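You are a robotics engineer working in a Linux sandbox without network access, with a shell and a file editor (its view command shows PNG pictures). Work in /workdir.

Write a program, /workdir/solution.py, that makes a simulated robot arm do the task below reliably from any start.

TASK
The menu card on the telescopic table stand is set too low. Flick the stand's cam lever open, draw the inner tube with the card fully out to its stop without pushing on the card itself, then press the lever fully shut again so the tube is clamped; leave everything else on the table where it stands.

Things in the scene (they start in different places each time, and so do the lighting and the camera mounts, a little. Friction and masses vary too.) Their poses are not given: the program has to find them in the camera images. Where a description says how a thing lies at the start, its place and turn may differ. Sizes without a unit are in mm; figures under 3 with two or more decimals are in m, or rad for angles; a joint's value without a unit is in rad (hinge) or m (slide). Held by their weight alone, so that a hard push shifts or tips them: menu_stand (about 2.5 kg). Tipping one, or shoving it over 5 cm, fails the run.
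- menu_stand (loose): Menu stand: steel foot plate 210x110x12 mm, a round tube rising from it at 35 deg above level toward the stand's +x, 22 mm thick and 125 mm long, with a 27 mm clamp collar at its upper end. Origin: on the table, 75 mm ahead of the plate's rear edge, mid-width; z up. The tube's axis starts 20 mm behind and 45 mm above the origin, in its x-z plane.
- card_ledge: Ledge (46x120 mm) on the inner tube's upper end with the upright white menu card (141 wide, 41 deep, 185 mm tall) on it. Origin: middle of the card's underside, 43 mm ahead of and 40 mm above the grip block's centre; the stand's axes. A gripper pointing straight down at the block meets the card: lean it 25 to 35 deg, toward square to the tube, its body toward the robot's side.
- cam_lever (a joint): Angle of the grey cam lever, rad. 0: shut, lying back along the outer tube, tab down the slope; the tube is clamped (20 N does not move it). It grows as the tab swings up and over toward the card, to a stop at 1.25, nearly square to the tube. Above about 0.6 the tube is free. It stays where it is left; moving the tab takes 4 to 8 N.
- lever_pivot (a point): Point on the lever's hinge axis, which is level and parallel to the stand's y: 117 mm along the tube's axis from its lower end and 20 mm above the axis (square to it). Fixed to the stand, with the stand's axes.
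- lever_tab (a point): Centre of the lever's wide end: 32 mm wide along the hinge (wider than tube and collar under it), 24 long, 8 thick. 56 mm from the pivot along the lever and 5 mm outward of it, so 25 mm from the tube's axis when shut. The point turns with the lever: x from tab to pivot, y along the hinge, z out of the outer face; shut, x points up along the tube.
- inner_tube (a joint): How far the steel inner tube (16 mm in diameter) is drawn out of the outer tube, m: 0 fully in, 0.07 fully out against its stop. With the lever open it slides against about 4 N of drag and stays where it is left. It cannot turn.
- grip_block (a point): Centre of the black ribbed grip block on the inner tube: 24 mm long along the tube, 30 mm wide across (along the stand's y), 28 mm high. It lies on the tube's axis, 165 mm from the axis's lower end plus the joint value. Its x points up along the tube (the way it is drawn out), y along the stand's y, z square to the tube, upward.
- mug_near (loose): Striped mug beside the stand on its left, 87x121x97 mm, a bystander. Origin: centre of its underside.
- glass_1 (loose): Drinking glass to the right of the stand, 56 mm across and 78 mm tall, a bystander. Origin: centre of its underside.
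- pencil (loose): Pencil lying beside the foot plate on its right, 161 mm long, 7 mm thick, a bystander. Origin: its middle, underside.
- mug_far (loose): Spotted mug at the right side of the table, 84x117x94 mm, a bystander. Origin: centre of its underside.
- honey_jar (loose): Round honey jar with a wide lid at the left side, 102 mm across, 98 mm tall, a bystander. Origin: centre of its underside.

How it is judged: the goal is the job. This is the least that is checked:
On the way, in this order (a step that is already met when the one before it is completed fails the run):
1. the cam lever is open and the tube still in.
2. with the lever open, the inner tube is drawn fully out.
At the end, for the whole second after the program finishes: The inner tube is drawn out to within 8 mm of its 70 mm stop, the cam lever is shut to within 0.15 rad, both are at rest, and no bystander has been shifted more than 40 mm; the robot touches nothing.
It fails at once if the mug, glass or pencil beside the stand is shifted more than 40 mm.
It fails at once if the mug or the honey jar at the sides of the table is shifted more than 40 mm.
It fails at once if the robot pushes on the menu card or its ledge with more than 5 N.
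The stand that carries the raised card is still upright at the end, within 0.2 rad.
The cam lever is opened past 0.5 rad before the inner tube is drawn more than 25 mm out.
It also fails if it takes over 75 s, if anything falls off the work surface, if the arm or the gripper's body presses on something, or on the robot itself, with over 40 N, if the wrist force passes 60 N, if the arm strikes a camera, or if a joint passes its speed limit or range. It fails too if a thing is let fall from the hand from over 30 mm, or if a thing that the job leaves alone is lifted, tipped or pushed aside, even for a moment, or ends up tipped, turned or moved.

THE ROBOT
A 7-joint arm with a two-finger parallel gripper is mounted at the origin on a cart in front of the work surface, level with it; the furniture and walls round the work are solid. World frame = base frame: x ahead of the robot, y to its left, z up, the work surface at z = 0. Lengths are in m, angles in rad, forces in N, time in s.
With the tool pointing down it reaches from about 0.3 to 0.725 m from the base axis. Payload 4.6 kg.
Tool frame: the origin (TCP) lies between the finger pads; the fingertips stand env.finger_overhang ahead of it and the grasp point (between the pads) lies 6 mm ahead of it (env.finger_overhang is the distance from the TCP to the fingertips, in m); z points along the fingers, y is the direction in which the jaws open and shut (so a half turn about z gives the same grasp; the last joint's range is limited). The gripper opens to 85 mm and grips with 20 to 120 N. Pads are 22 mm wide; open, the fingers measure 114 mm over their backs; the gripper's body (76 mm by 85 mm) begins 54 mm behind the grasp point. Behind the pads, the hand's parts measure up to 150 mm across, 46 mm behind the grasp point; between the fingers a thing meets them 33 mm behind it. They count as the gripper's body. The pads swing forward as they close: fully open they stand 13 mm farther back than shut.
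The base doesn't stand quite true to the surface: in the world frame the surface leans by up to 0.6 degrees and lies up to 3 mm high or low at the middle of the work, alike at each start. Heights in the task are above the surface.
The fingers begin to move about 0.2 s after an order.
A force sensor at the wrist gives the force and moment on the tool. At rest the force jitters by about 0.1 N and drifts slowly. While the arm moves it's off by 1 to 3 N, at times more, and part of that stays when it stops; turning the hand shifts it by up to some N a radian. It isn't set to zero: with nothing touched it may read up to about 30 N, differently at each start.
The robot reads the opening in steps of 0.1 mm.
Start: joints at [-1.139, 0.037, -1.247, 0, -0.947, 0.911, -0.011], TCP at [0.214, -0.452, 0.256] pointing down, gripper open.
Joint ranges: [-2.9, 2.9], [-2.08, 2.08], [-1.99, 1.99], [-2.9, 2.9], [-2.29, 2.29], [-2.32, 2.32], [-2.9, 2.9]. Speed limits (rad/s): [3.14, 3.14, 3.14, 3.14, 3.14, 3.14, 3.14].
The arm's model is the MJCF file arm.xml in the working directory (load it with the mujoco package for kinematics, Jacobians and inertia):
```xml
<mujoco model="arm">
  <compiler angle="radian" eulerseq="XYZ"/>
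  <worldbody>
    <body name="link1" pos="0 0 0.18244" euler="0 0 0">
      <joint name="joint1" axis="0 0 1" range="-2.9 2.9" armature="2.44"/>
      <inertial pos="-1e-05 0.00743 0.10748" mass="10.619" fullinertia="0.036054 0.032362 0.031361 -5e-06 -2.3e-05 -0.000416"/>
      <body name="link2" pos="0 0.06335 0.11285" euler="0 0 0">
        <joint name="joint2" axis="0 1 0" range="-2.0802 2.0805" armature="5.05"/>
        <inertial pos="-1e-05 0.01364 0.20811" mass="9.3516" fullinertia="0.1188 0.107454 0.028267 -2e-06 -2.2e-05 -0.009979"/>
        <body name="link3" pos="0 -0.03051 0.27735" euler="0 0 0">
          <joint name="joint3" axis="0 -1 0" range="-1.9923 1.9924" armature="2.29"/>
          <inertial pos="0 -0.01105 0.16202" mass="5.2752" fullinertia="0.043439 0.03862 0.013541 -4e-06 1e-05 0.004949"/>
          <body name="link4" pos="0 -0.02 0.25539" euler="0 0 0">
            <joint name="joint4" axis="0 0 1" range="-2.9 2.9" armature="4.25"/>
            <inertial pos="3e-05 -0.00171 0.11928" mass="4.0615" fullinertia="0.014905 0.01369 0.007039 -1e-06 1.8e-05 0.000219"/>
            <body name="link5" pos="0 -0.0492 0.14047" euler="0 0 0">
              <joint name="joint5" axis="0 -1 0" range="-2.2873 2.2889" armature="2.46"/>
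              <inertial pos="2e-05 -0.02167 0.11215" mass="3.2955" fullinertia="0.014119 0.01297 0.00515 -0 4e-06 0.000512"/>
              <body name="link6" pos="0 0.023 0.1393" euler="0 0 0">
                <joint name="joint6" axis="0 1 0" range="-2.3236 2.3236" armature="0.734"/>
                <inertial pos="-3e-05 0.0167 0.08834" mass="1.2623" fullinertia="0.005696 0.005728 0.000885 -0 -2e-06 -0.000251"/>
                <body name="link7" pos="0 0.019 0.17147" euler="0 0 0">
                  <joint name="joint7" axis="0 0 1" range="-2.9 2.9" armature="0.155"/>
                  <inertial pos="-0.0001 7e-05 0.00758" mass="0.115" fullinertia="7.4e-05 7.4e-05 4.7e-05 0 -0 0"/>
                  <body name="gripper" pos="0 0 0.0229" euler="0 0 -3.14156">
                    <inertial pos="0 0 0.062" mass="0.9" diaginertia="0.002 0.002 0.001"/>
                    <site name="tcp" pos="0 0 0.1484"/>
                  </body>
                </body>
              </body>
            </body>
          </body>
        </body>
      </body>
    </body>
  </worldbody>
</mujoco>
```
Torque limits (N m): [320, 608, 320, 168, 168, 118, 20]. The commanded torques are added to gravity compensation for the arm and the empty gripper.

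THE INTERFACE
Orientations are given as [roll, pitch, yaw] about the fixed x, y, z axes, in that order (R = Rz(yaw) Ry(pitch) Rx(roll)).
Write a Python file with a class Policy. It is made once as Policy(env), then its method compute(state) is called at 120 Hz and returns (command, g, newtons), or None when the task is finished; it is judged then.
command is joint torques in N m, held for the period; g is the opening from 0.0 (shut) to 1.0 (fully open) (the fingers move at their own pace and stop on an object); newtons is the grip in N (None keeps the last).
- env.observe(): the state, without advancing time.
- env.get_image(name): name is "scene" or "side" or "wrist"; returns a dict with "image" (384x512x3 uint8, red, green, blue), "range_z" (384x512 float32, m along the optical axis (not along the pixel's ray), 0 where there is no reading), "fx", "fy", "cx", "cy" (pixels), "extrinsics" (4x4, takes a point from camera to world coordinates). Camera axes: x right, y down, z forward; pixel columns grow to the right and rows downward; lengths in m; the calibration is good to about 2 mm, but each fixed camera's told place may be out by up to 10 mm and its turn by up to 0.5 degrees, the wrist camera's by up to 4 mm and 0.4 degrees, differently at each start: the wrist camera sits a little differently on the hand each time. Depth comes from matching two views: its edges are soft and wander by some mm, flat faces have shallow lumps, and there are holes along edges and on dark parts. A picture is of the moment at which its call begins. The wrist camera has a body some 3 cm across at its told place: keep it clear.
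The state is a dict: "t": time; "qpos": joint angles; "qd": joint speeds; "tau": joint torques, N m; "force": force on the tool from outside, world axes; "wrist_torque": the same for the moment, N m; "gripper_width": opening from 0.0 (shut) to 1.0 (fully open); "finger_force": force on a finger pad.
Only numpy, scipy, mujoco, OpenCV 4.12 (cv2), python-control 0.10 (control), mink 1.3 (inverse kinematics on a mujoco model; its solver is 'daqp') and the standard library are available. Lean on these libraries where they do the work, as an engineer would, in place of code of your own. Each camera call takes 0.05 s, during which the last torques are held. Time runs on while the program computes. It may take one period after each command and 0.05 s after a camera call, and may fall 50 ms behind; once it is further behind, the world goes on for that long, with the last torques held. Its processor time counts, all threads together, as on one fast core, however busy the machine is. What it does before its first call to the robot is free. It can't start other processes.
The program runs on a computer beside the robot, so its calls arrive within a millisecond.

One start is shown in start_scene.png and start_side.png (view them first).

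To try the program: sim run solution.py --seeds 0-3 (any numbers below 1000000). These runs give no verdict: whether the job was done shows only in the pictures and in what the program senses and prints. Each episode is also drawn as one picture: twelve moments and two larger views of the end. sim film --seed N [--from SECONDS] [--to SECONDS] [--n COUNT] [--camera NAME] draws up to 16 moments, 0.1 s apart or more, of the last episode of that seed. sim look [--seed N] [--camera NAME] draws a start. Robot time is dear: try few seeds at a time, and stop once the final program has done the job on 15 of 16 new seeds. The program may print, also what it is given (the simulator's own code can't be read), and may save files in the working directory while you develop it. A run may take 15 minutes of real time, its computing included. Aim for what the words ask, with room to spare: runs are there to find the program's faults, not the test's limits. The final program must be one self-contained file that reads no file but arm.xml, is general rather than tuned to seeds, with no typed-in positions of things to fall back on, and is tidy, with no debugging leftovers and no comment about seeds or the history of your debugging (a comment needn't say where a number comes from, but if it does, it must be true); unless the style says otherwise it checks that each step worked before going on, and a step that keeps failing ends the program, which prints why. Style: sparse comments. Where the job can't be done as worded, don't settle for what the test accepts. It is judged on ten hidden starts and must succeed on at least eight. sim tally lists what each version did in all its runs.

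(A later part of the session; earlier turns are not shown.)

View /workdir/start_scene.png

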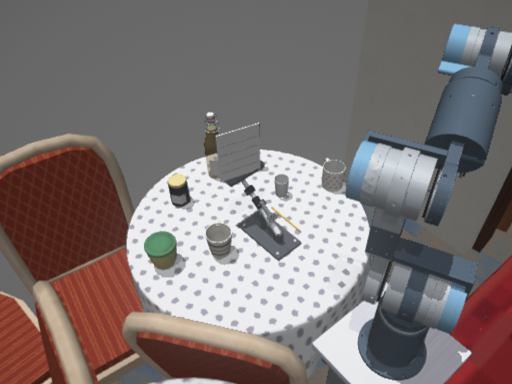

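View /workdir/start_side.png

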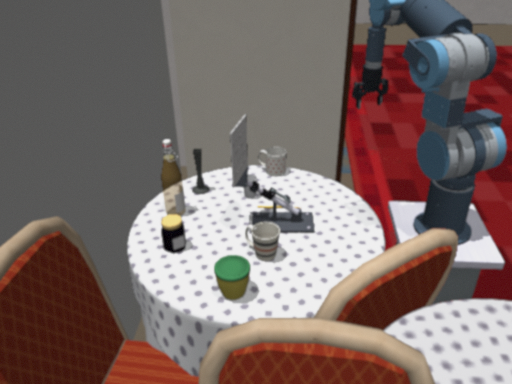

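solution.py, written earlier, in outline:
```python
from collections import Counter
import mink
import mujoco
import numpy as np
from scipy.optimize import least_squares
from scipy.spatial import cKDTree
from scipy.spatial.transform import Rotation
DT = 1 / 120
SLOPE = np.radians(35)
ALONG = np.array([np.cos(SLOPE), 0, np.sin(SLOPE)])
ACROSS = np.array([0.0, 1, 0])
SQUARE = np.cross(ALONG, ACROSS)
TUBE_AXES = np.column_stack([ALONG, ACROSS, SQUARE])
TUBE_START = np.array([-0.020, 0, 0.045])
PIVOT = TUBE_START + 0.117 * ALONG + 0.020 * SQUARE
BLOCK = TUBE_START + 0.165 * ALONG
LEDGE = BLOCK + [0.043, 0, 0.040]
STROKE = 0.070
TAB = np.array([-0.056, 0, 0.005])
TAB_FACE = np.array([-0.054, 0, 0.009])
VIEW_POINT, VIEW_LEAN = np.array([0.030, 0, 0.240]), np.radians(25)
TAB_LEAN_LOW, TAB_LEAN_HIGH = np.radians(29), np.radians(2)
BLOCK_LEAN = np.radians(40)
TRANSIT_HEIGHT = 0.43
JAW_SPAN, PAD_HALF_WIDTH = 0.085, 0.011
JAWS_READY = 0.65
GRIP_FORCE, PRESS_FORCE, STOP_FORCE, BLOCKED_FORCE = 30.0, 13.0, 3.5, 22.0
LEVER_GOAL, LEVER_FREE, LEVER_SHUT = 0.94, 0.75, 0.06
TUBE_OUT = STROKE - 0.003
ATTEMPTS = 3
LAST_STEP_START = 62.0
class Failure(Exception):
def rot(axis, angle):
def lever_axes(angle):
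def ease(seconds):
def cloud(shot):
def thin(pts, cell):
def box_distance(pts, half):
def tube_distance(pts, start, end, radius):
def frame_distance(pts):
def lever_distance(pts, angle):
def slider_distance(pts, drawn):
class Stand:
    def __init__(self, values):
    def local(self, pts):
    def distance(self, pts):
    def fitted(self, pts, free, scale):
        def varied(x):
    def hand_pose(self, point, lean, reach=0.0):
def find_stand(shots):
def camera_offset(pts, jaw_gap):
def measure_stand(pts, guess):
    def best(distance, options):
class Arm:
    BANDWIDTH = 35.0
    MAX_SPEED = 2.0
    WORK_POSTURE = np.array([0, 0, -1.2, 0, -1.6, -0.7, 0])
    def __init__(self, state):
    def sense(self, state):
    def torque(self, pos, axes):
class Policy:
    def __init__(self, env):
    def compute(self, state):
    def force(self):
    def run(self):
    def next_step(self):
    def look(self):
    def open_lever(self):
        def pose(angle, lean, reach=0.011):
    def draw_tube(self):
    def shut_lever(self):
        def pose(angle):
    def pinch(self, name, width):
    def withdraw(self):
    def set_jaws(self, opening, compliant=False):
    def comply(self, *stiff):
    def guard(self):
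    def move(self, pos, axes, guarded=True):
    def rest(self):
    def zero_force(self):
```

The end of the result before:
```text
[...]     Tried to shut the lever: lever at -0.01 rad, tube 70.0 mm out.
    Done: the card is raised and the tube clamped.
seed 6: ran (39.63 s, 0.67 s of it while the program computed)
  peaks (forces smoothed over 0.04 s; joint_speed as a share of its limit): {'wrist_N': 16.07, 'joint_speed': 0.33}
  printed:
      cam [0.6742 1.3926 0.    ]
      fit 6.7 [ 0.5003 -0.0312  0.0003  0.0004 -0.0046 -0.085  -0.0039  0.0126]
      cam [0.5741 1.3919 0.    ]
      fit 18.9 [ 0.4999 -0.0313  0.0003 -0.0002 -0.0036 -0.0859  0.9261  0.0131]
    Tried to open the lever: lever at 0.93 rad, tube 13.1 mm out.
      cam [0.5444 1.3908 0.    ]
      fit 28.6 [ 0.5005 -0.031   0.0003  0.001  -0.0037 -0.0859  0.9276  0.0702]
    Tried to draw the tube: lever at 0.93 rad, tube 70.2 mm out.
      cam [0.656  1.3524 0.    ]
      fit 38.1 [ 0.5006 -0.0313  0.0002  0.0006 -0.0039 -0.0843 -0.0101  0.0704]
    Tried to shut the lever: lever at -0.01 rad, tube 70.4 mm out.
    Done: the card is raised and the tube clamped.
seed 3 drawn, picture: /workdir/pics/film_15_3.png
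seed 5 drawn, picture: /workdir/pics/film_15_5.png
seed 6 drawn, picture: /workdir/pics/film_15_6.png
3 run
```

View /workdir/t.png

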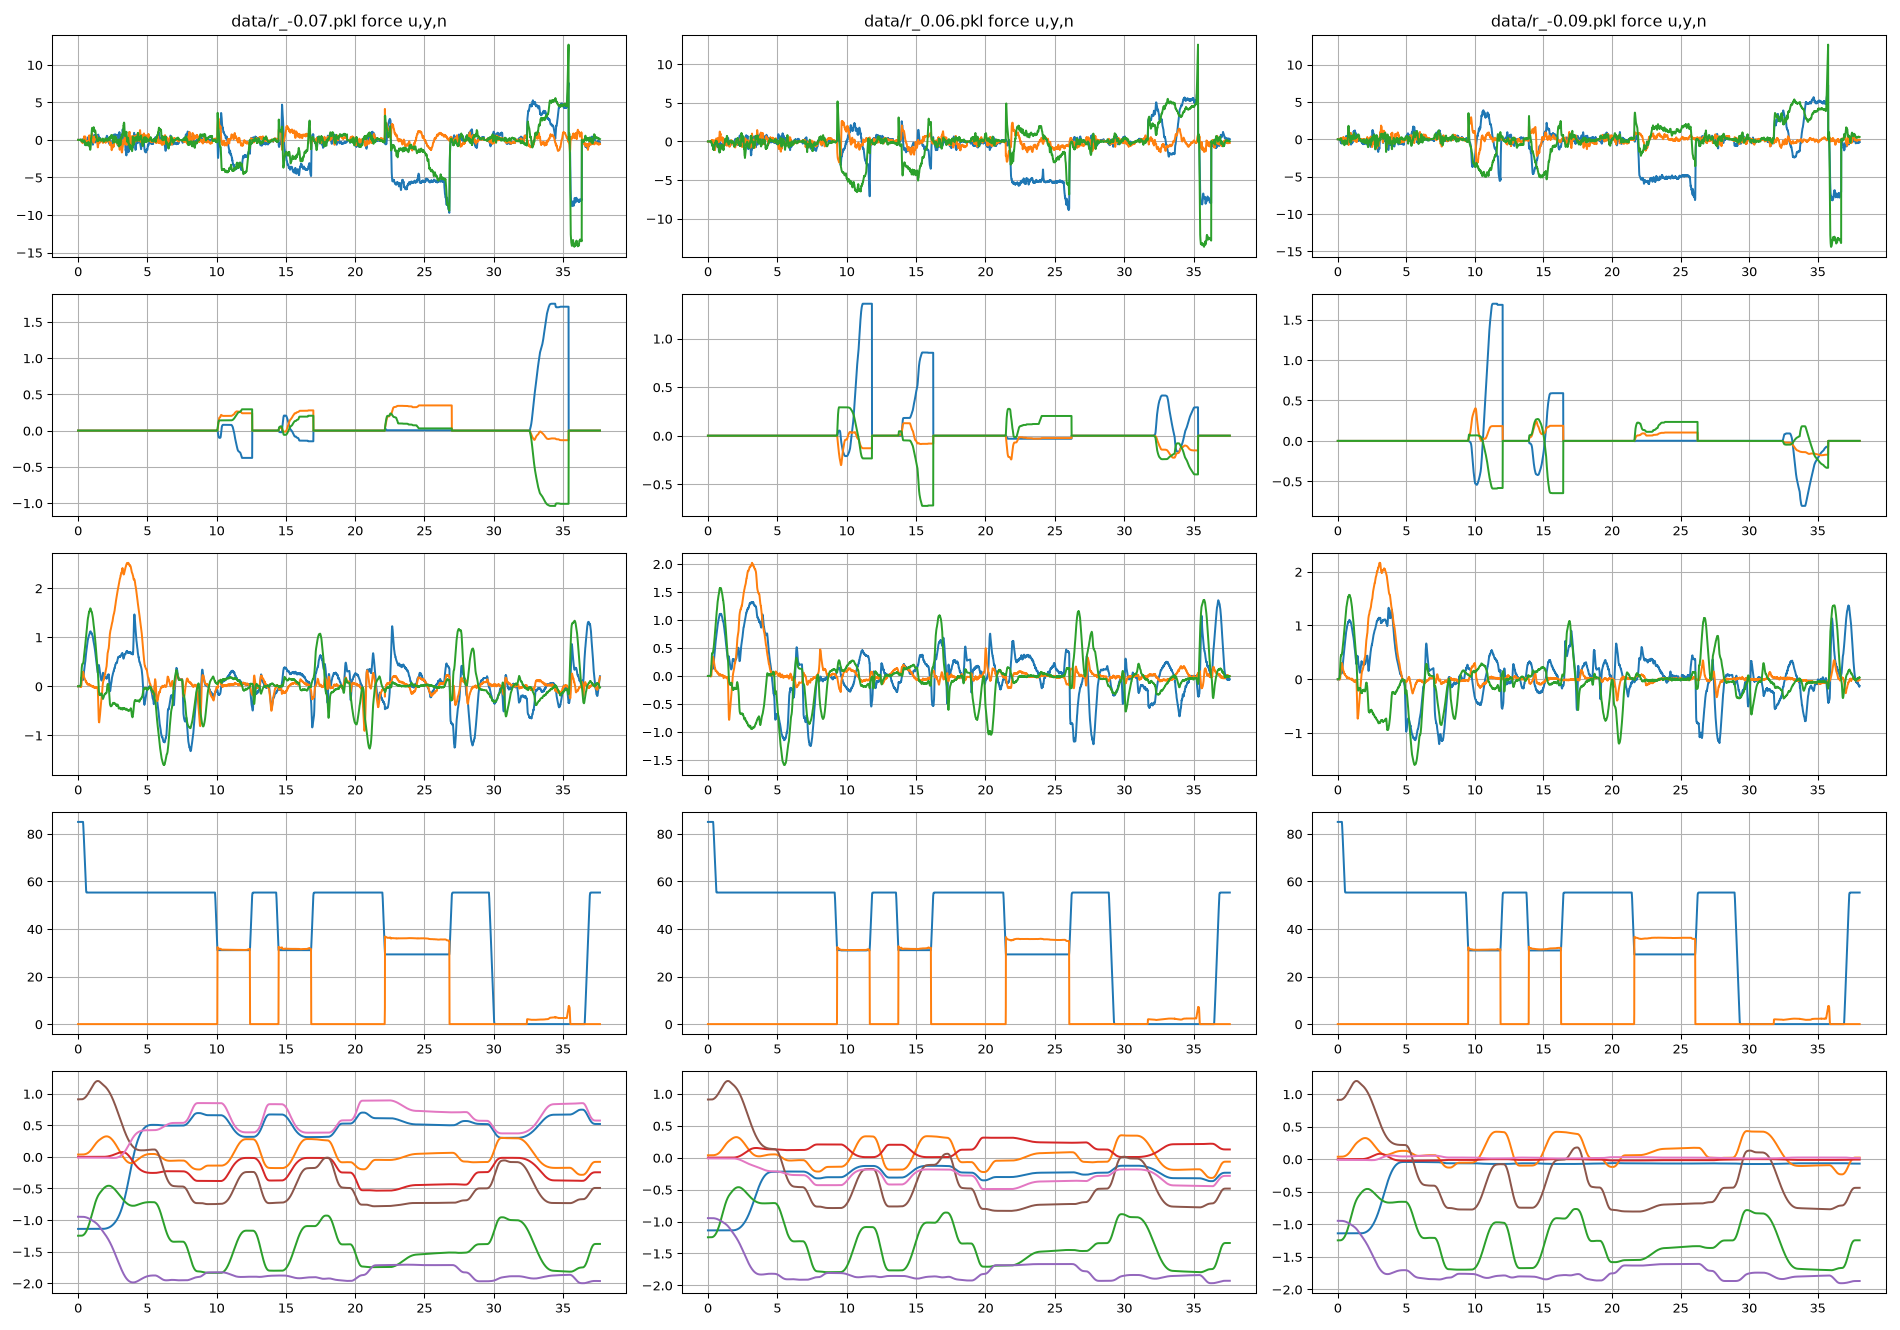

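```bash
cd /workdir; cat > t4.py <<'E'
from solution import *
import pickle,glob
for f in sorted(glob.glob('data/r_*')):
    fits,shots,log=pickle.load(open(f,'rb'));S=Stand(fits[0][0])
    t=np.array([l['t'] for l in log]);cam=S.local(np.array([l['tcp']+l['axes']@[.0847,-.0112,-.1178] for l in log]))
    g=S.local(np.array([l['tcp']+l['axes'][:,2]*.011 for l in log]));ff=np.array([l['finger_force'] for l in log])
    d=np.maximum.accumulate(np.where(ff>20,np.maximum((g-BLOCK)@ALONG,S.drawn),S.drawn))
    c=box_distance(cam-LEDGE-d[:,None]*ALONG-[0,0,.0925],[.0205,.0705,.0925])
    print(f,'camera centre to card bounding box mm',round(c.min()*1000,1),'at',round(t[c.argmin()],1))
E
python t4.py; sim film --seed 6 --from 9 --to 37 --n 16 --camera side
```

```text
data/r_-0.07.pkl camera centre to card bounding box mm 39.8 at 27.0
data/r_-0.09.pkl camera centre to card bounding box mm 39.7 at 26.3
data/r_-0.59.pkl camera centre to card bounding box mm 40.1 at 26.9
data/r_-0.83.pkl camera centre to card bounding box mm 39.9 at 26.3
data/r_0.06.pkl camera centre to card bounding box mm 39.9 at 26.1
data/r_0.31.pkl camera centre to card bounding box mm 39.0 at 27.2
picture: /workdir/pics/part_0_6.png
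```

View /workdir/pics/part_0_6.png

```bash
cd /workdir; sed -n '/^class Policy/,$p' solution.py
```

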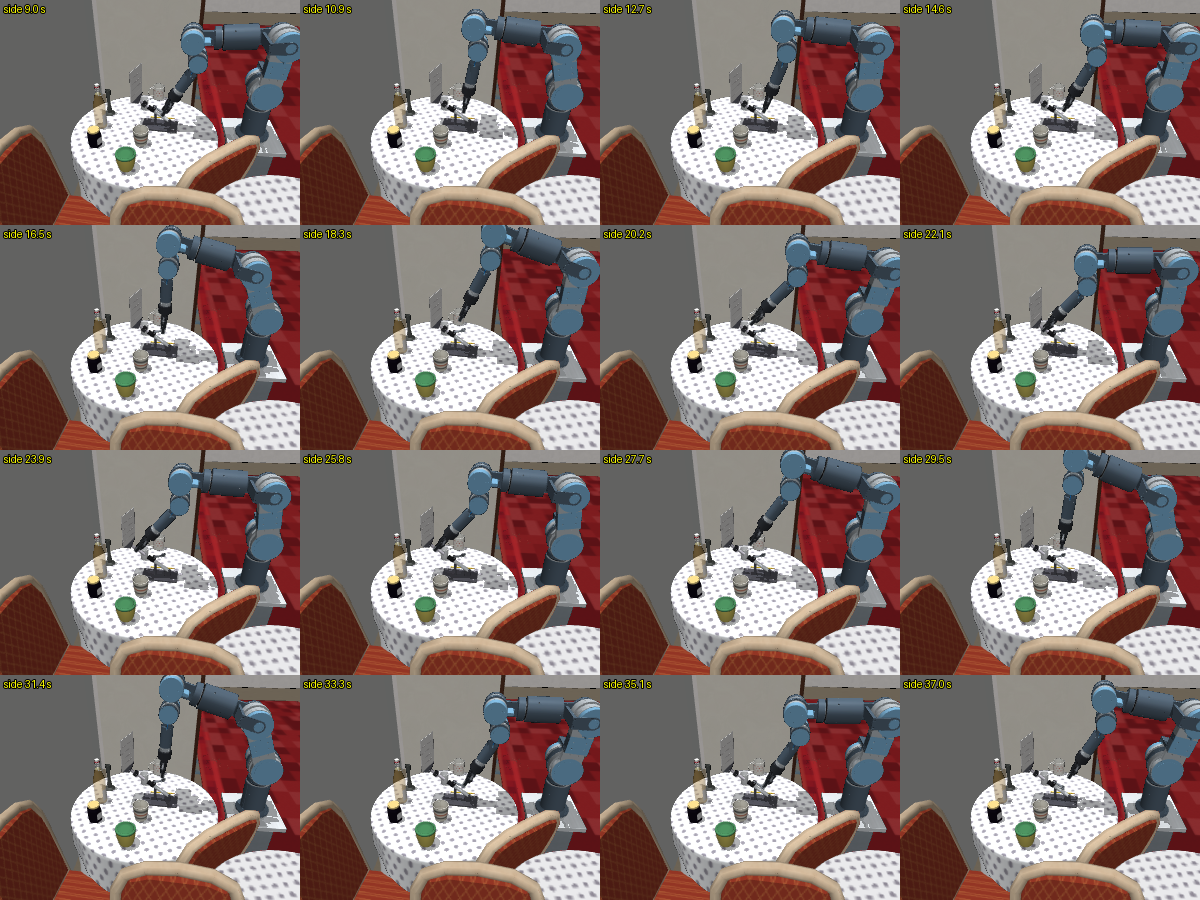

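```text
class Policy:
    """Each action is a generator that yields once per control period."""

    def __init__(self, env):
        self.env = env
        self.state = env.observe()
        self.arm = Arm(self.state)
        self.pos, self.axes = self.arm.tcp, self.arm.axes
        self.give = np.zeros(3)
        self.jaws = JAWS_READY
        self.reading = np.array(self.state["force"])
        self.tare = self.reading
        self.resting = False
        self.stand = None
        self.actions = self.run()

    def compute(self, state):
        self.state = state
        self.arm.sense(state)
        self.reading = self.reading + 0.3 * (state["force"] - self.reading)
        try:
            next(self.actions)
        except StopIteration:
            return None
        except Failure as why:
            print(f"Giving up: {why}.")
            return None
        torque = np.zeros(7) if self.resting else self.arm.torque(self.pos + self.give, self.axes)
        return torque, self.jaws, GRIP_FORCE

    @property
    def force(self):
        return self.reading - self.tare

    def run(self):
        self.stand = find_stand([self.env.get_image(name) for name in ("scene", "side")])
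        view, axes = self.stand.hand_pose(VIEW_POINT, VIEW_LEAN)
        yield from self.move([*self.pos[:2], TRANSIT_HEIGHT], self.axes)
        yield from self.move([*view[:2], TRANSIT_HEIGHT], axes)
        yield from self.look()
        tries = Counter()
        while step := self.next_step():
            name = step.__name__.replace("_", " the ")
            tries[name] += 1
            if tries[name] > ATTEMPTS:
                raise Failure(f"could not {name} in {ATTEMPTS} attempts")
            if self.state["t"] > LAST_STEP_START:
                raise Failure(f"no time left to {name}")
            try:
                yield from step()
            except Failure as why:
                print(f"An attempt to {name} stopped: {why}.")
            yield from self.withdraw()
            yield from self.look()
            print(f"Tried to {name}: lever at {self.stand.angle:.2f} rad, "
                  f"tube {1000 * self.stand.drawn:.1f} mm out.")
        print("Done: the card is raised and the tube clamped.")

    def next_step(self):
        if self.stand.drawn < TUBE_OUT:
            return self.open_lever if self.stand.angle < LEVER_FREE else self.draw_tube
        return self.shut_lever if self.stand.angle > LEVER_SHUT else None

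    def look(self):
        self.jaws = JAWS_READY
        yield from self.move(*self.stand.hand_pose(VIEW_POINT, VIEW_LEAN))
        yield from self.set_jaws(JAWS_READY)
        for attempts_left in reversed(range(ATTEMPTS)):
            yield from self.rest()
            tcp, axes = self.arm.tcp, self.arm.axes
            pts = (cloud(self.env.get_image("wrist")) - tcp) @ axes
            pts -= camera_offset(pts, self.state["gripper_width"] * JAW_SPAN)
            hand = (pts[:, 2] < self.env.finger_overhang + 0.005) & (np.abs(pts[:, 0]) < 0.045)
            try:
                self.stand = measure_stand(pts[~hand] @ axes.T + tcp, self.stand)
                break
            except Failure:
                if not attempts_left:
                    raise

    def open_lever(self):
        """Turn the hand with the pinched tab, regripping so that it never leans into the card."""
        def pose(angle, lean, reach=0.011):
            return self.stand.hand_pose(PIVOT + lever_axes(angle) @ TAB, lean, reach)

        first = self.stand.angle
        strokes = 2 if LEVER_GOAL - first > TAB_LEAN_LOW - TAB_LEAN_HIGH else 1
        turn = (LEVER_GOAL - first) / strokes
        yield from self.move(*pose(first, TAB_LEAN_LOW, 0.045))
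        for start in first + turn * np.arange(strokes):
            yield from self.move(*pose(start, TAB_LEAN_LOW))
            yield from self.pinch("lever's tab", 0.032)
            for swung in turn * ease(2.0):
                self.pos, self.axes = pose(start + swung, TAB_LEAN_LOW - swung)
                yield from self.comply(self.stand.axes @ lever_axes(start + swung)[:, 2])
            yield from self.set_jaws(JAWS_READY)

    def draw_tube(self):
        grasp = BLOCK + self.stand.drawn * ALONG
        yield from self.move(*self.stand.hand_pose(grasp, BLOCK_LEAN, 0.085))
        yield from self.move(*self.stand.hand_pose(grasp, BLOCK_LEAN, 0.011))
        yield from self.pinch("grip block", 0.030)
        along, start = self.stand.axes @ ALONG, self.pos
        room = STROKE - self.stand.drawn
        quick = max(room - 0.005, 0.0)
        lifts = []
        for travel in quick * ease(0.5 + quick / 0.03):
            self.pos = start + travel * along
            lifts.append(-self.force[2])
            yield from self.comply(along)
        # With the slope held rigidly, the stop shows as the stand's weight coming onto the hand.
        for travel in np.arange(quick, room + 0.004, 0.004 * DT):
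            self.pos = start + travel * along
            lifts.append(-self.force[2])
            if travel > max(room - 0.002, 0.002) and lifts[-1] - np.median(lifts[-150:]) > STOP_FORCE:
                return
            yield from self.comply(along, self.stand.axes @ SQUARE)
        raise Failure("the tube's stop was not felt")

    def shut_lever(self):
        """Push the tab round its arc with the shut fingertips until it bottoms out."""
        def pose(angle):
            lean = np.interp(angle, [bottom, top], [TAB_LEAN_LOW, TAB_LEAN_HIGH])
            return self.stand.hand_pose(PIVOT + lever_axes(angle) @ TAB_FACE, lean,
                                        self.env.finger_overhang)

        top, bottom = self.stand.angle + 0.25, 0.12
        self.jaws = 0.0
        pos, axes = pose(top)
        yield from self.move(pos - 0.015 * axes[:, 2], axes)
        yield from self.set_jaws(0.0)
        yield from self.move(pos, axes)
        yield from self.zero_force()
        for angle in top + (bottom - top) * ease(0.5 + 2 * top):
            self.pos, self.axes = pose(angle)
            yield from self.comply(self.stand.axes @ lever_axes(angle)[:, 2])
        # The last of the press is vertical, so that it does not shove the stand.
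        up = self.stand.axes[:, 2]
        for _ in range(round(3.0 / DT)):
            if self.force @ self.stand.axes @ SQUARE > PRESS_FORCE:
                return
            self.pos = self.pos - 0.006 * DT * up
            yield from self.comply(up)
        raise Failure("the lever's stop was not felt")

    def pinch(self, name, width):
        yield from self.zero_force()
        yield from self.set_jaws(0.0, compliant=True)
        gap = self.state["gripper_width"] * JAW_SPAN
        if abs(gap - width) > 0.004:
            raise Failure(f"the jaws closed to {1000 * gap:.0f} mm, which is not the {name}")

    def withdraw(self):
        if self.jaws < JAWS_READY and self.state["gripper_width"] > 0.05:
            yield from self.set_jaws(JAWS_READY)
        yield from self.move(self.pos + self.give - 0.07 * self.axes[:, 2], self.axes, guarded=False)

    def set_jaws(self, opening, compliant=False):
        self.jaws = opening
        widths = []
        for _ in range(round(2.5 / DT)):
            widths.append(self.state["gripper_width"])
            stalled = len(widths) * DT > 0.45 and np.ptp(widths[-18:]) < 0.003
            if stalled or abs(widths[-1] - opening) < 0.015:
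                return
            yield from self.comply() if compliant else self.wait(DT)

    def comply(self, *stiff):
        """One period of giving way to contact, except along the stiff directions."""
        self.guard()
        force = self.force - sum((self.force @ axis) * axis for axis in stiff)
        size = np.linalg.norm(force)
        if size > 1.5:
            self.give = np.clip(self.give + 0.001 * DT * force * (1 - 1.5 / size), -0.008, 0.008)
        yield

    def guard(self):
        if np.linalg.norm(self.force) > BLOCKED_FORCE:
            raise Failure(f"the hand met over {BLOCKED_FORCE:.0f} N")

    def move(self, pos, axes, guarded=True):
        start, start_axes = self.pos + self.give, self.axes
        self.pos, self.give, self.tare = start, np.zeros(3), self.reading
        shift = pos - start
        turn = Rotation.from_matrix(axes @ start_axes.T).as_rotvec()
        for share in ease(0.6 + max(np.linalg.norm(shift) / 0.2, np.linalg.norm(turn) / 0.7)):
            if guarded:
                self.guard()
            self.pos = start + share * shift
            self.axes = Rotation.from_rotvec(share * turn).as_matrix() @ start_axes
            yield

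    def rest(self):
        """End on gravity compensation alone, as the last torques are held during image work."""
        yield from self.wait(0.3)
        self.resting = True
        yield
        self.resting = False

    def zero_force(self):
        yield from self.wait(0.25)
        self.tare = self.reading

    def wait(self, seconds):
        for _ in range(round(seconds / DT)):
            yield
```

```bash
cd /workdir; sim run solution.py --seeds 100-103; sim run solution.py --seeds 104-107
```

```text
seed 100: ran (39.27 s, 0.74 s of it while the program computed)
  peaks (forces smoothed over 0.04 s; joint_speed as a share of its limit): {'wrist_N': 15.7, 'joint_speed': 0.31}
  printed:
    Tried to open the lever: lever at 0.94 rad, tube 1.1 mm out.
    Tried to draw the tube: lever at 0.94 rad, tube 69.3 mm out.
    Tried to shut the lever: lever at -0.01 rad, tube 69.4 mm out.
    Done: the card is raised and the tube clamped.
seed 101: ran (39.55 s, 0.73 s of it while the program computed)
  peaks (forces smoothed over 0.04 s; joint_speed as a share of its limit): {'wrist_N': 16.1, 'joint_speed': 0.34}
  printed:
    Tried to open the lever: lever at 0.93 rad, tube 7.0 mm out.
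    Tried to draw the tube: lever at 0.94 rad, tube 70.2 mm out.
    Tried to shut the lever: lever at -0.01 rad, tube 69.8 mm out.
    Done: the card is raised and the tube clamped.
seed 102: ran (38.18 s, 0.72 s of it while the program computed)
  peaks (forces smoothed over 0.04 s; joint_speed as a share of its limit): {'wrist_N': 16.16, 'joint_speed': 0.3}
  printed:
    Tried to open the lever: lever at 0.94 rad, tube 9.5 mm out.
    Tried to draw the tube: lever at 0.95 rad, tube 69.6 mm out.
    Tried to shut the lever: lever at -0.01 rad, tube 69.3 mm out.
    Done: the card is raised and the tube clamped.
seed 103: ran (39.61 s, 0.69 s of it while the program computed)
  peaks (forces smoothed over 0.04 s; joint_speed as a share of its limit): {'wrist_N': 16.04, 'joint_speed': 0.33}
  printed:
    Tried to open the lever: lever at 0.94 rad, tube 3.3 mm out.
    Tried to draw the tube: lever at 0.94 rad, tube 70.5 mm out.
    Tried to shut the lever: lever at -0.01 rad, tube 70.4 mm out.
    Done: the card is raised and the tube clamped.
seed 100 drawn, picture: /workdir/pics/film_19_100.png
seed 101 drawn, picture: /workdir/pics/film_19_101.png
seed 102 drawn, picture: /workdir/pics/film_19_102.png
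seed 103 drawn, picture: /workdir/pics/film_19_103.png
4 run
seed 104: ran (39.58 s, 0.53 s of it while the program computed)
  peaks (forces smoothed over 0.04 s; joint_speed as a share of its limit): {'wrist_N': 16.81, 'joint_speed': 0.37}
  printed:
    Tried to open the lever: lever at 0.94 rad, tube 7.2 mm out.
    Tried to draw the tube: lever at 0.94 rad, tube 69.7 mm out.
    Tried to shut the lever: lever at -0.00 rad, tube 69.5 mm out.
    Done: the card is raised and the tube clamped.
seed 105: ran (39.1 s, 0.48 s of it while the program computed)
  peaks (forces smoothed over 0.04 s; joint_speed as a share of its limit): {'wrist_N': 15.91, 'joint_speed': 0.34}
  printed:
    Tried to open the lever: lever at 0.94 rad, tube 4.7 mm out.
    Tried to draw the tube: lever at 0.94 rad, tube 69.5 mm out.
    Tried to shut the lever: lever at -0.00 rad, tube 69.5 mm out.
    Done: the card is raised and the tube clamped.
seed 106: ran (39.14 s, 0.6 s of it while the program computed)
  peaks (forces smoothed over 0.04 s; joint_speed as a share of its limit): {'wrist_N': 15.56, 'joint_speed': 0.34}
  printed:
    Tried to open the lever: lever at 0.93 rad, tube 11.3 mm out.
    Tried to draw the tube: lever at 0.93 rad, tube 69.9 mm out.
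    Tried to shut the lever: lever at -0.01 rad, tube 69.8 mm out.
    Done: the card is raised and the tube clamped.
seed 107: ran (38.46 s, 0.69 s of it while the program computed)
  peaks (forces smoothed over 0.04 s; joint_speed as a share of its limit): {'wrist_N': 17.08, 'joint_speed': 0.29}
  printed:
    Tried to open the lever: lever at 0.95 rad, tube 13.9 mm out.
    Tried to draw the tube: lever at 0.95 rad, tube 71.3 mm out.
    Tried to shut the lever: lever at -0.01 rad, tube 70.8 mm out.
    Done: the card is raised and the tube clamped.
seed 104 drawn, picture: /workdir/pics/film_23_104.png
seed 105 drawn, picture: /workdir/pics/film_23_105.png
seed 106 drawn, picture: /workdir/pics/film_23_106.png
seed 107 drawn, picture: /workdir/pics/film_23_107.png
4 run
```

```bash
cd /workdir; sim run solution.py --seeds 108-111; sim run solution.py --seeds 112-115; python - <<'E'
import cv2,glob,numpy as np
for k in (0,1):
    T=[]
    for s in range(100+8*k,108+8*k):
        I=cv2.imread(glob.glob(f'pics/film_*_{s}.png')[0])
        a=cv2.resize(I[30:210,50:230],(300,300));b=cv2.resize(I[480:660,950:1130],(300,300));c=cv2.resize(I[675:,:600],(400,300))
        t=np.hstack([a,b,c]);cv2.putText(t,str(s),(5,25),0,.8,(0,255,255),2);T.append(t)
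    cv2.imwrite(f'm{k}.png',np.vstack([np.hstack(T[i:i+2]) for i in (0,2,4,6)]))
E
```

View /workdir/m0.png

View /workdir/m1.png

```text
seed 108: ran (39.25 s, 0.6 s of it while the program computed)
  peaks (forces smoothed over 0.04 s; joint_speed as a share of its limit): {'wrist_N': 16.53, 'joint_speed': 0.34}
  printed:
    Tried to open the lever: lever at 0.95 rad, tube 12.9 mm out.
    Tried to draw the tube: lever at 0.94 rad, tube 70.4 mm out.
    Tried to shut the lever: lever at -0.01 rad, tube 70.4 mm out.
    Done: the card is raised and the tube clamped.
seed 109: ran (39.01 s, 0.53 s of it while the program computed)
  peaks (forces smoothed over 0.04 s; joint_speed as a share of its limit): {'wrist_N': 15.65, 'joint_speed': 0.33}
  printed:
    Tried to open the lever: lever at 0.94 rad, tube 1.0 mm out.
    Tried to draw the tube: lever at 0.94 rad, tube 69.5 mm out.
    Tried to shut the lever: lever at 0.00 rad, tube 69.4 mm out.
    Done: the card is raised and the tube clamped.
seed 110: ran (39.79 s, 0.68 s of it while the program computed)
  peaks (forces smoothed over 0.04 s; joint_speed as a share of its limit): {'wrist_N': 15.61, 'joint_speed': 0.36}
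  printed:
    Tried to open the lever: lever at 0.94 rad, tube 5.7 mm out.
    Tried to draw the tube: lever at 0.94 rad, tube 70.3 mm out.
    Tried to shut the lever: lever at -0.01 rad, tube 69.9 mm out.
    Done: the card is raised and the tube clamped.
seed 111: ran (38.43 s, 0.56 s of it while the program computed)
  peaks (forces smoothed over 0.04 s; joint_speed as a share of its limit): {'wrist_N': 16.25, 'joint_speed': 0.31}
  printed:
    Tried to open the lever: lever at 0.94 rad, tube 1.0 mm out.
    Tried to draw the tube: lever at 0.94 rad, tube 68.8 mm out.
    Tried to shut the lever: lever at -0.01 rad, tube 69.4 mm out.
    Done: the card is raised and the tube clamped.
seed 108 drawn, picture: /workdir/pics/film_27_108.png
seed 109 drawn, picture: /workdir/pics/film_27_109.png
seed 110 drawn, picture: /workdir/pics/film_27_110.png
seed 111 drawn, picture: /workdir/pics/film_27_111.png
4 run
seed 112: ran (39.68 s, 0.68 s of it while the program computed)
  peaks (forces smoothed over 0.04 s; joint_speed as a share of its limit): {'wrist_N': 17.05, 'joint_speed': 0.33}
  printed:
    Tried to open the lever: lever at 0.93 rad, tube 1.8 mm out.
    Tried to draw the tube: lever at 0.93 rad, tube 69.5 mm out.
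    Tried to shut the lever: lever at -0.00 rad, tube 69.7 mm out.
    Done: the card is raised and the tube clamped.
seed 113: ran (38.22 s, 0.54 s of it while the program computed)
  peaks (forces smoothed over 0.04 s; joint_speed as a share of its limit): {'wrist_N': 16.12, 'joint_speed': 0.31}
  printed:
    Tried to open the lever: lever at 0.93 rad, tube 10.2 mm out.
    Tried to draw the tube: lever at 0.93 rad, tube 69.6 mm out.
    Tried to shut the lever: lever at -0.01 rad, tube 69.3 mm out.
    Done: the card is raised and the tube clamped.
seed 114: ran (38.61 s, 0.81 s of it while the program computed)
  peaks (forces smoothed over 0.04 s; joint_speed as a share of its limit): {'wrist_N': 16.36, 'joint_speed': 0.31}
  printed:
    Tried to open the lever: lever at 0.95 rad, tube 1.0 mm out.
    Tried to draw the tube: lever at 0.95 rad, tube 70.2 mm out.
    Tried to shut the lever: lever at -0.02 rad, tube 70.1 mm out.
    Done: the card is raised and the tube clamped.
seed 115: ran (38.21 s, 0.82 s of it while the program computed)
  peaks (forces smoothed over 0.04 s; joint_speed as a share of its limit): {'wrist_N': 17.93, 'joint_speed': 0.31}
  printed:
    Tried to open the lever: lever at 0.96 rad, tube 3.7 mm out.
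    Tried to draw the tube: lever at 0.96 rad, tube 68.8 mm out.
    Tried to shut the lever: lever at -0.01 rad, tube 68.7 mm out.
    Done: the card is raised and the tube clamped.
seed 112 drawn, picture: /workdir/pics/film_31_112.png
seed 113 drawn, picture: /workdir/pics/film_31_113.png
seed 114 drawn, picture: /workdir/pics/film_31_114.png
seed 115 drawn, picture: /workdir/pics/film_31_115.png
4 run
```

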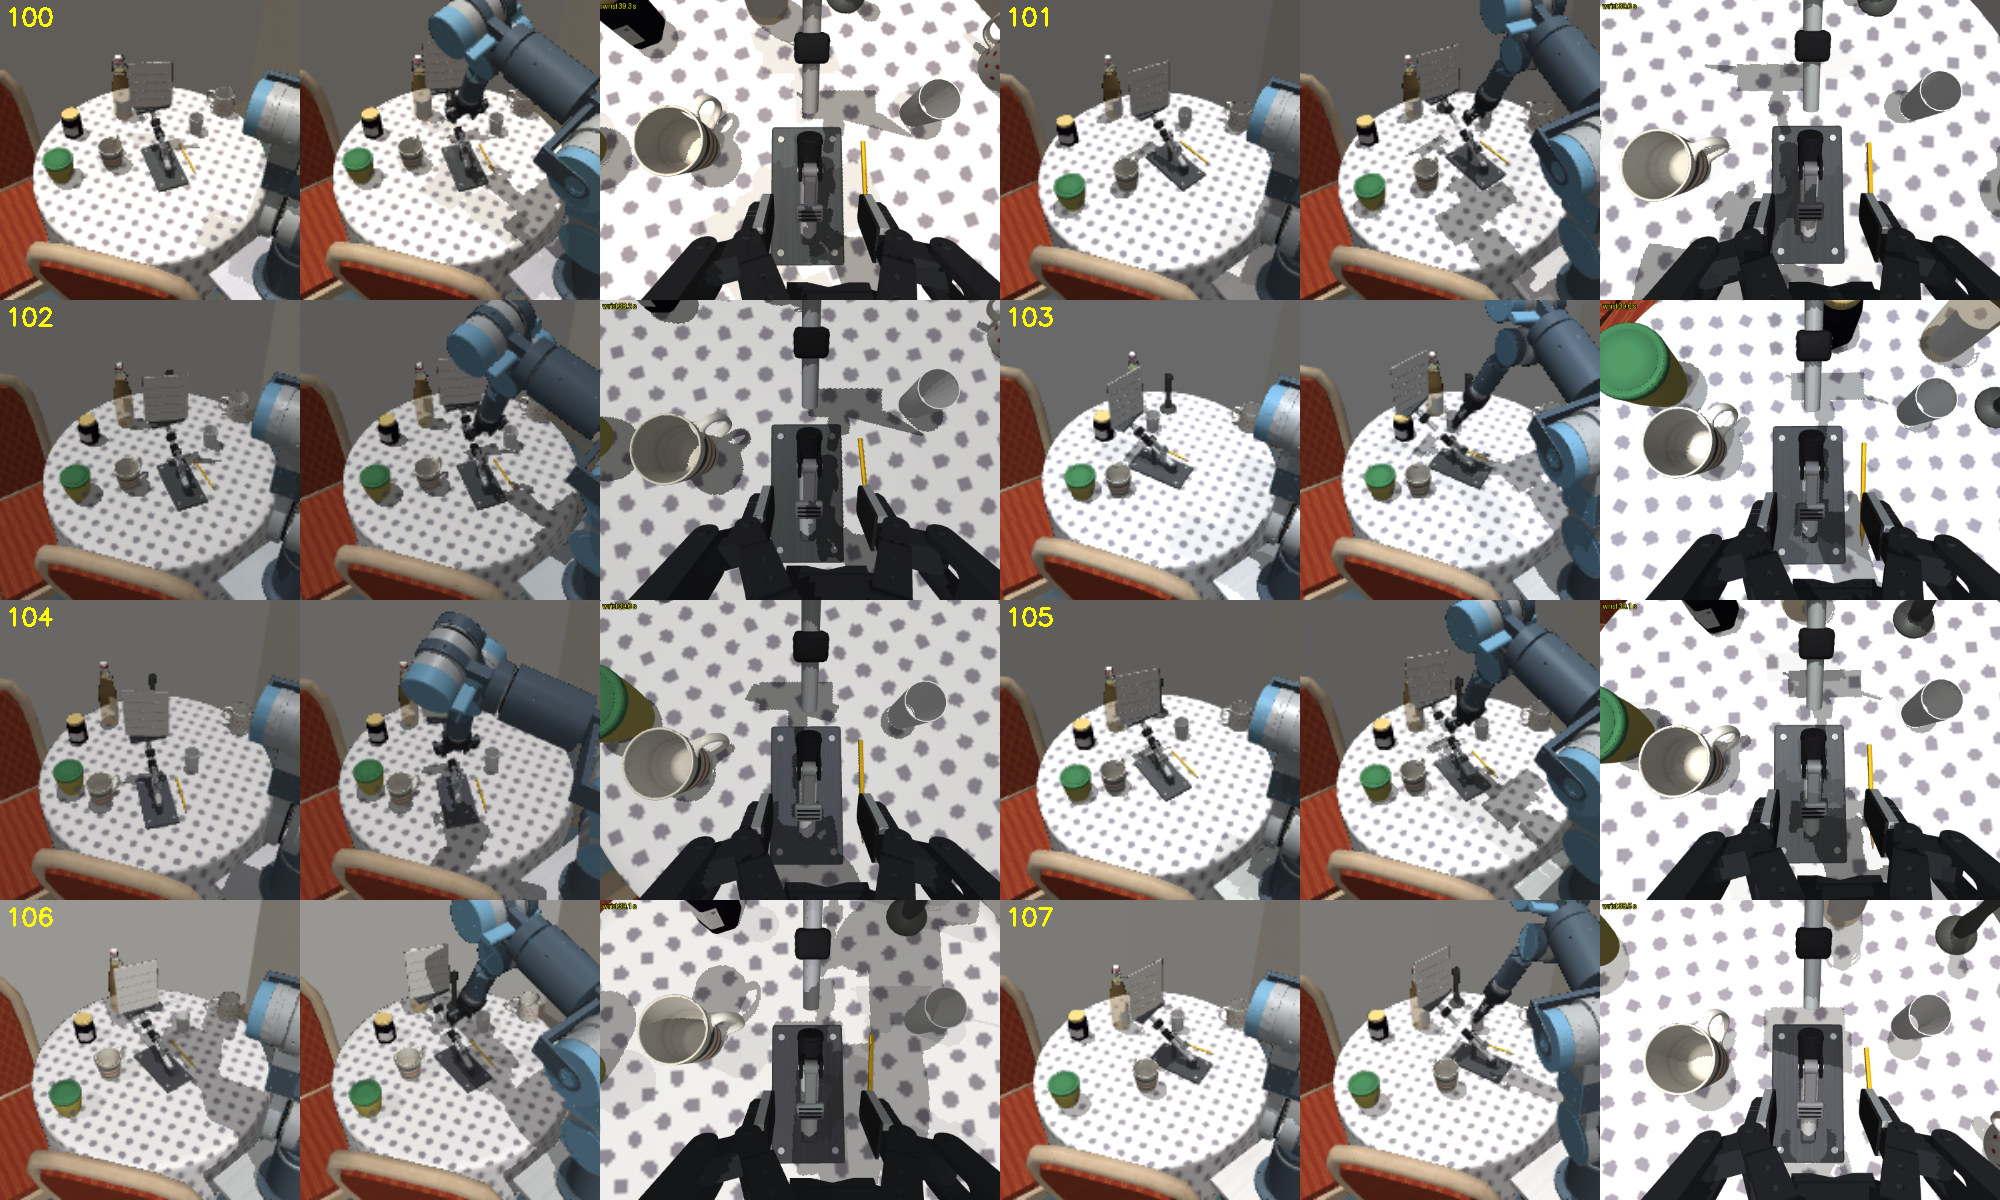

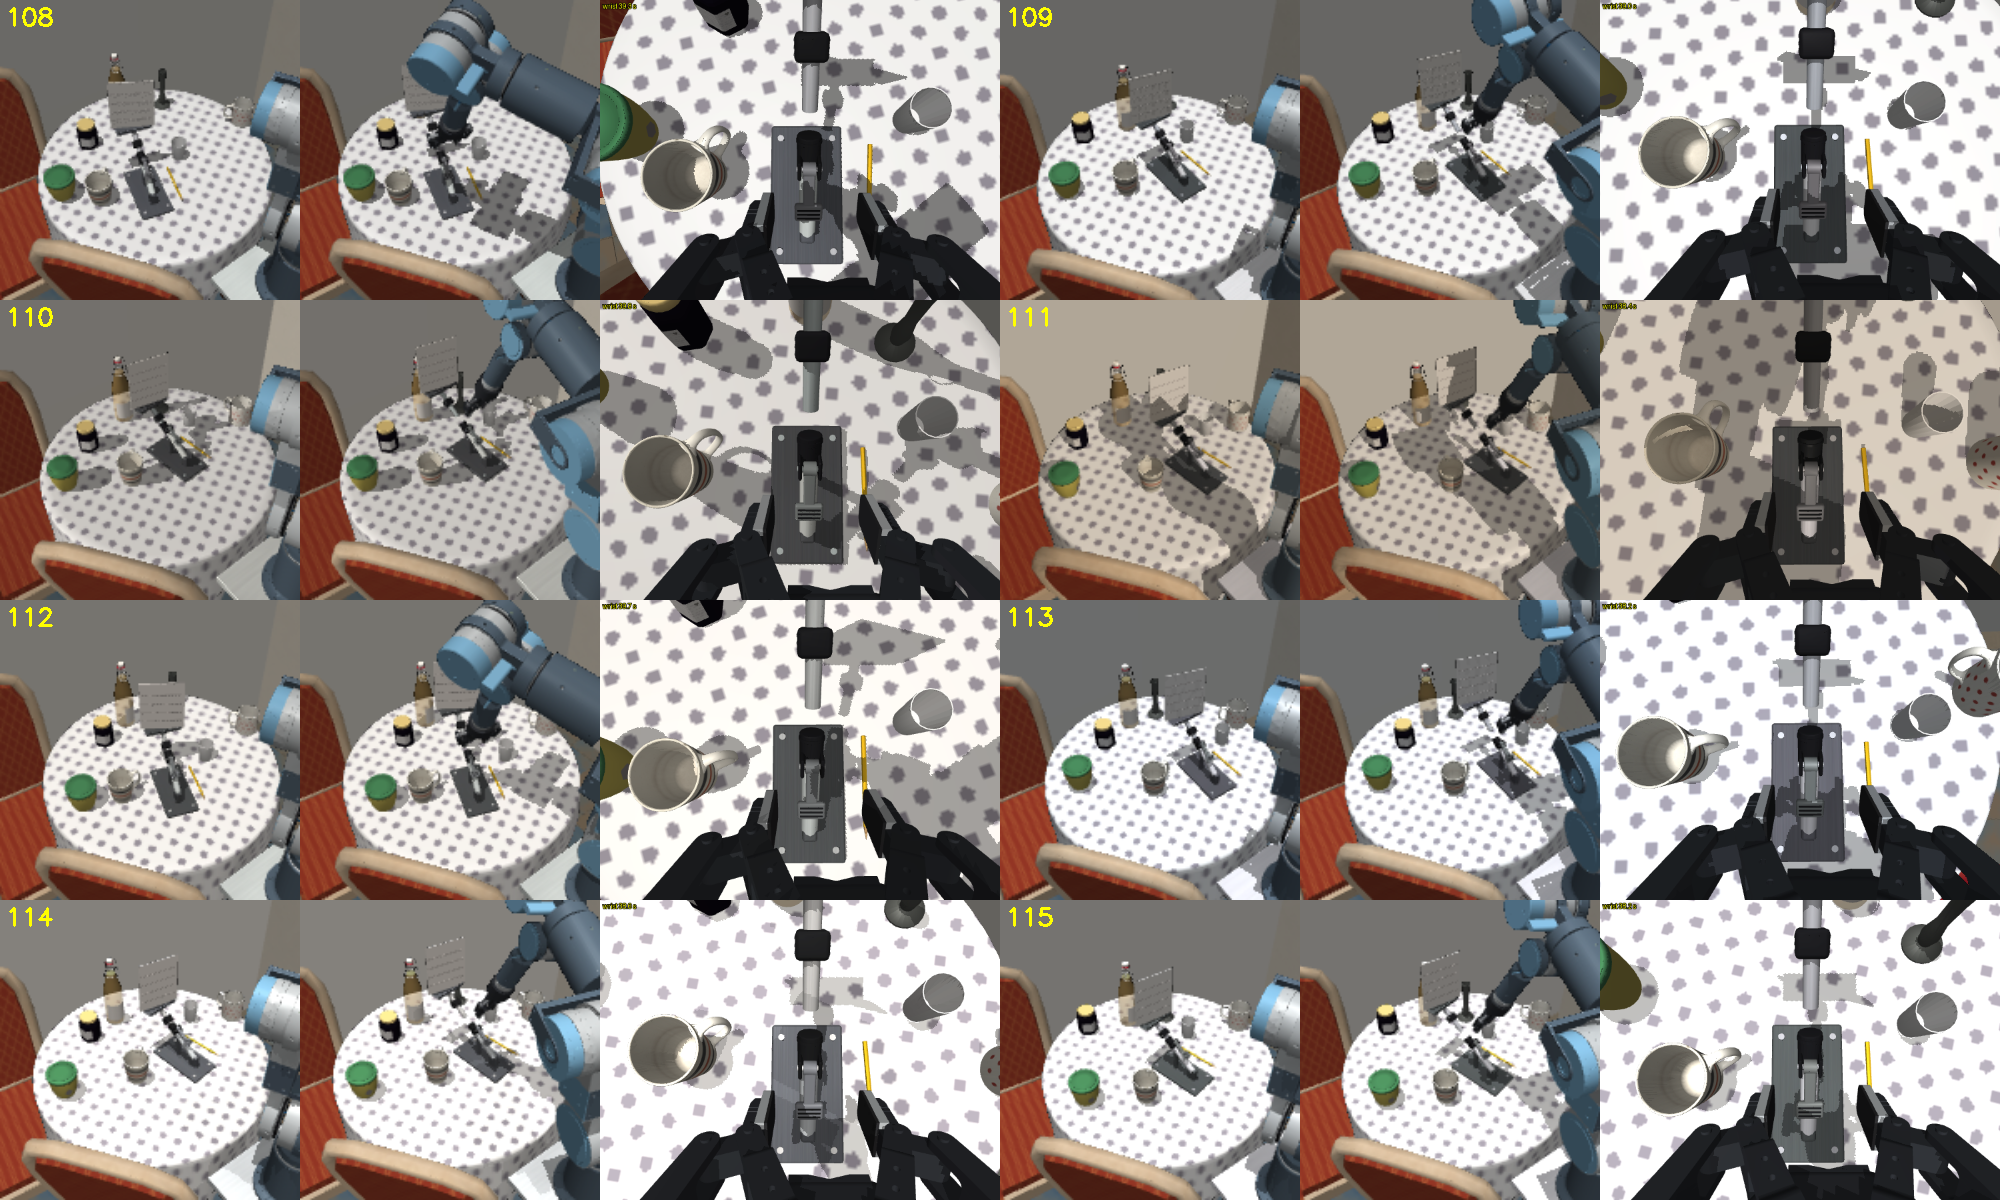

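```bash
cd /workdir; python - <<'E'
from solution import *
import pickle
for f in ('data/r_-0.07.pkl','data/r_0.06.pkl','data/r_-0.09.pkl'):
    fits,shots,log=pickle.load(open(f,'rb'));S=Stand(fits[-1][0])
    t=(S.local(cloud(shots[-1]))-TUBE_START)@TUBE_AXES*1000
    s=t[(abs(t[:,1])<5)&(t[:,2]>5)&(t[:,2]<20),0];h,e=np.histogram(s,np.arange(130,220,3))
    g=np.array([l['tcp'] for l in log if l['finger_force']>20 and l['t']>20])
    print('empty along tube',e[:-1][h<4][[0,-1]],'start+hand travel',round(1000*(fits[1][0][7]+(g[-1]-g[0])@S.axes@ALONG),1),'stand shift',round(1000*np.linalg.norm(fits[-1][0][:2]-fits[0][0][:2]),1))
E
sim tally; rm -rf base.py probe.py dev.py devtail.py ik1.py t?.py v?.py t.png t2.png m?.png data __pycache__; ls
```

```text
empty along tube [154 175] start+hand travel 72.1 stand shift 1.3
empty along tube [151 172] start+hand travel 71.2 stand shift 0.6
empty along tube [151 172] start+hand travel 72.0 stand shift 0.4
version 1, probe.py: 6 runs, on seeds 0-5; peak wrist force 0 N, highest fall 0 mm, largest shift of a thing to be left alone 0 mm
version 2, probe.py: 2 runs, on seeds 1-2; peak wrist force 6 N, highest fall 0 mm, largest shift of a thing to be left alone 0 mm
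version 3, dev.py: 1 runs, on seeds 1; peak wrist force 16 N, highest fall 0 mm, largest shift of a thing to be left alone 0 mm
version 4, dev.py: 3 runs, on seeds 2-4; peak wrist force 17 N, highest fall 0 mm, largest shift of a thing to be left alone 0 mm
version 5, dev.py: 3 runs, on seeds 3,5-6; peak wrist force 16 N, highest fall 0 mm, largest shift of a thing to be left alone 0 mm
version 6, solution.py as it stands: 16 runs, on seeds 100-115; peak wrist force 18 N, highest fall 0 mm, largest shift of a thing to be left alone 0 mm
arm.xml
pics
solution.py
start_scene.png
start_side.png
```

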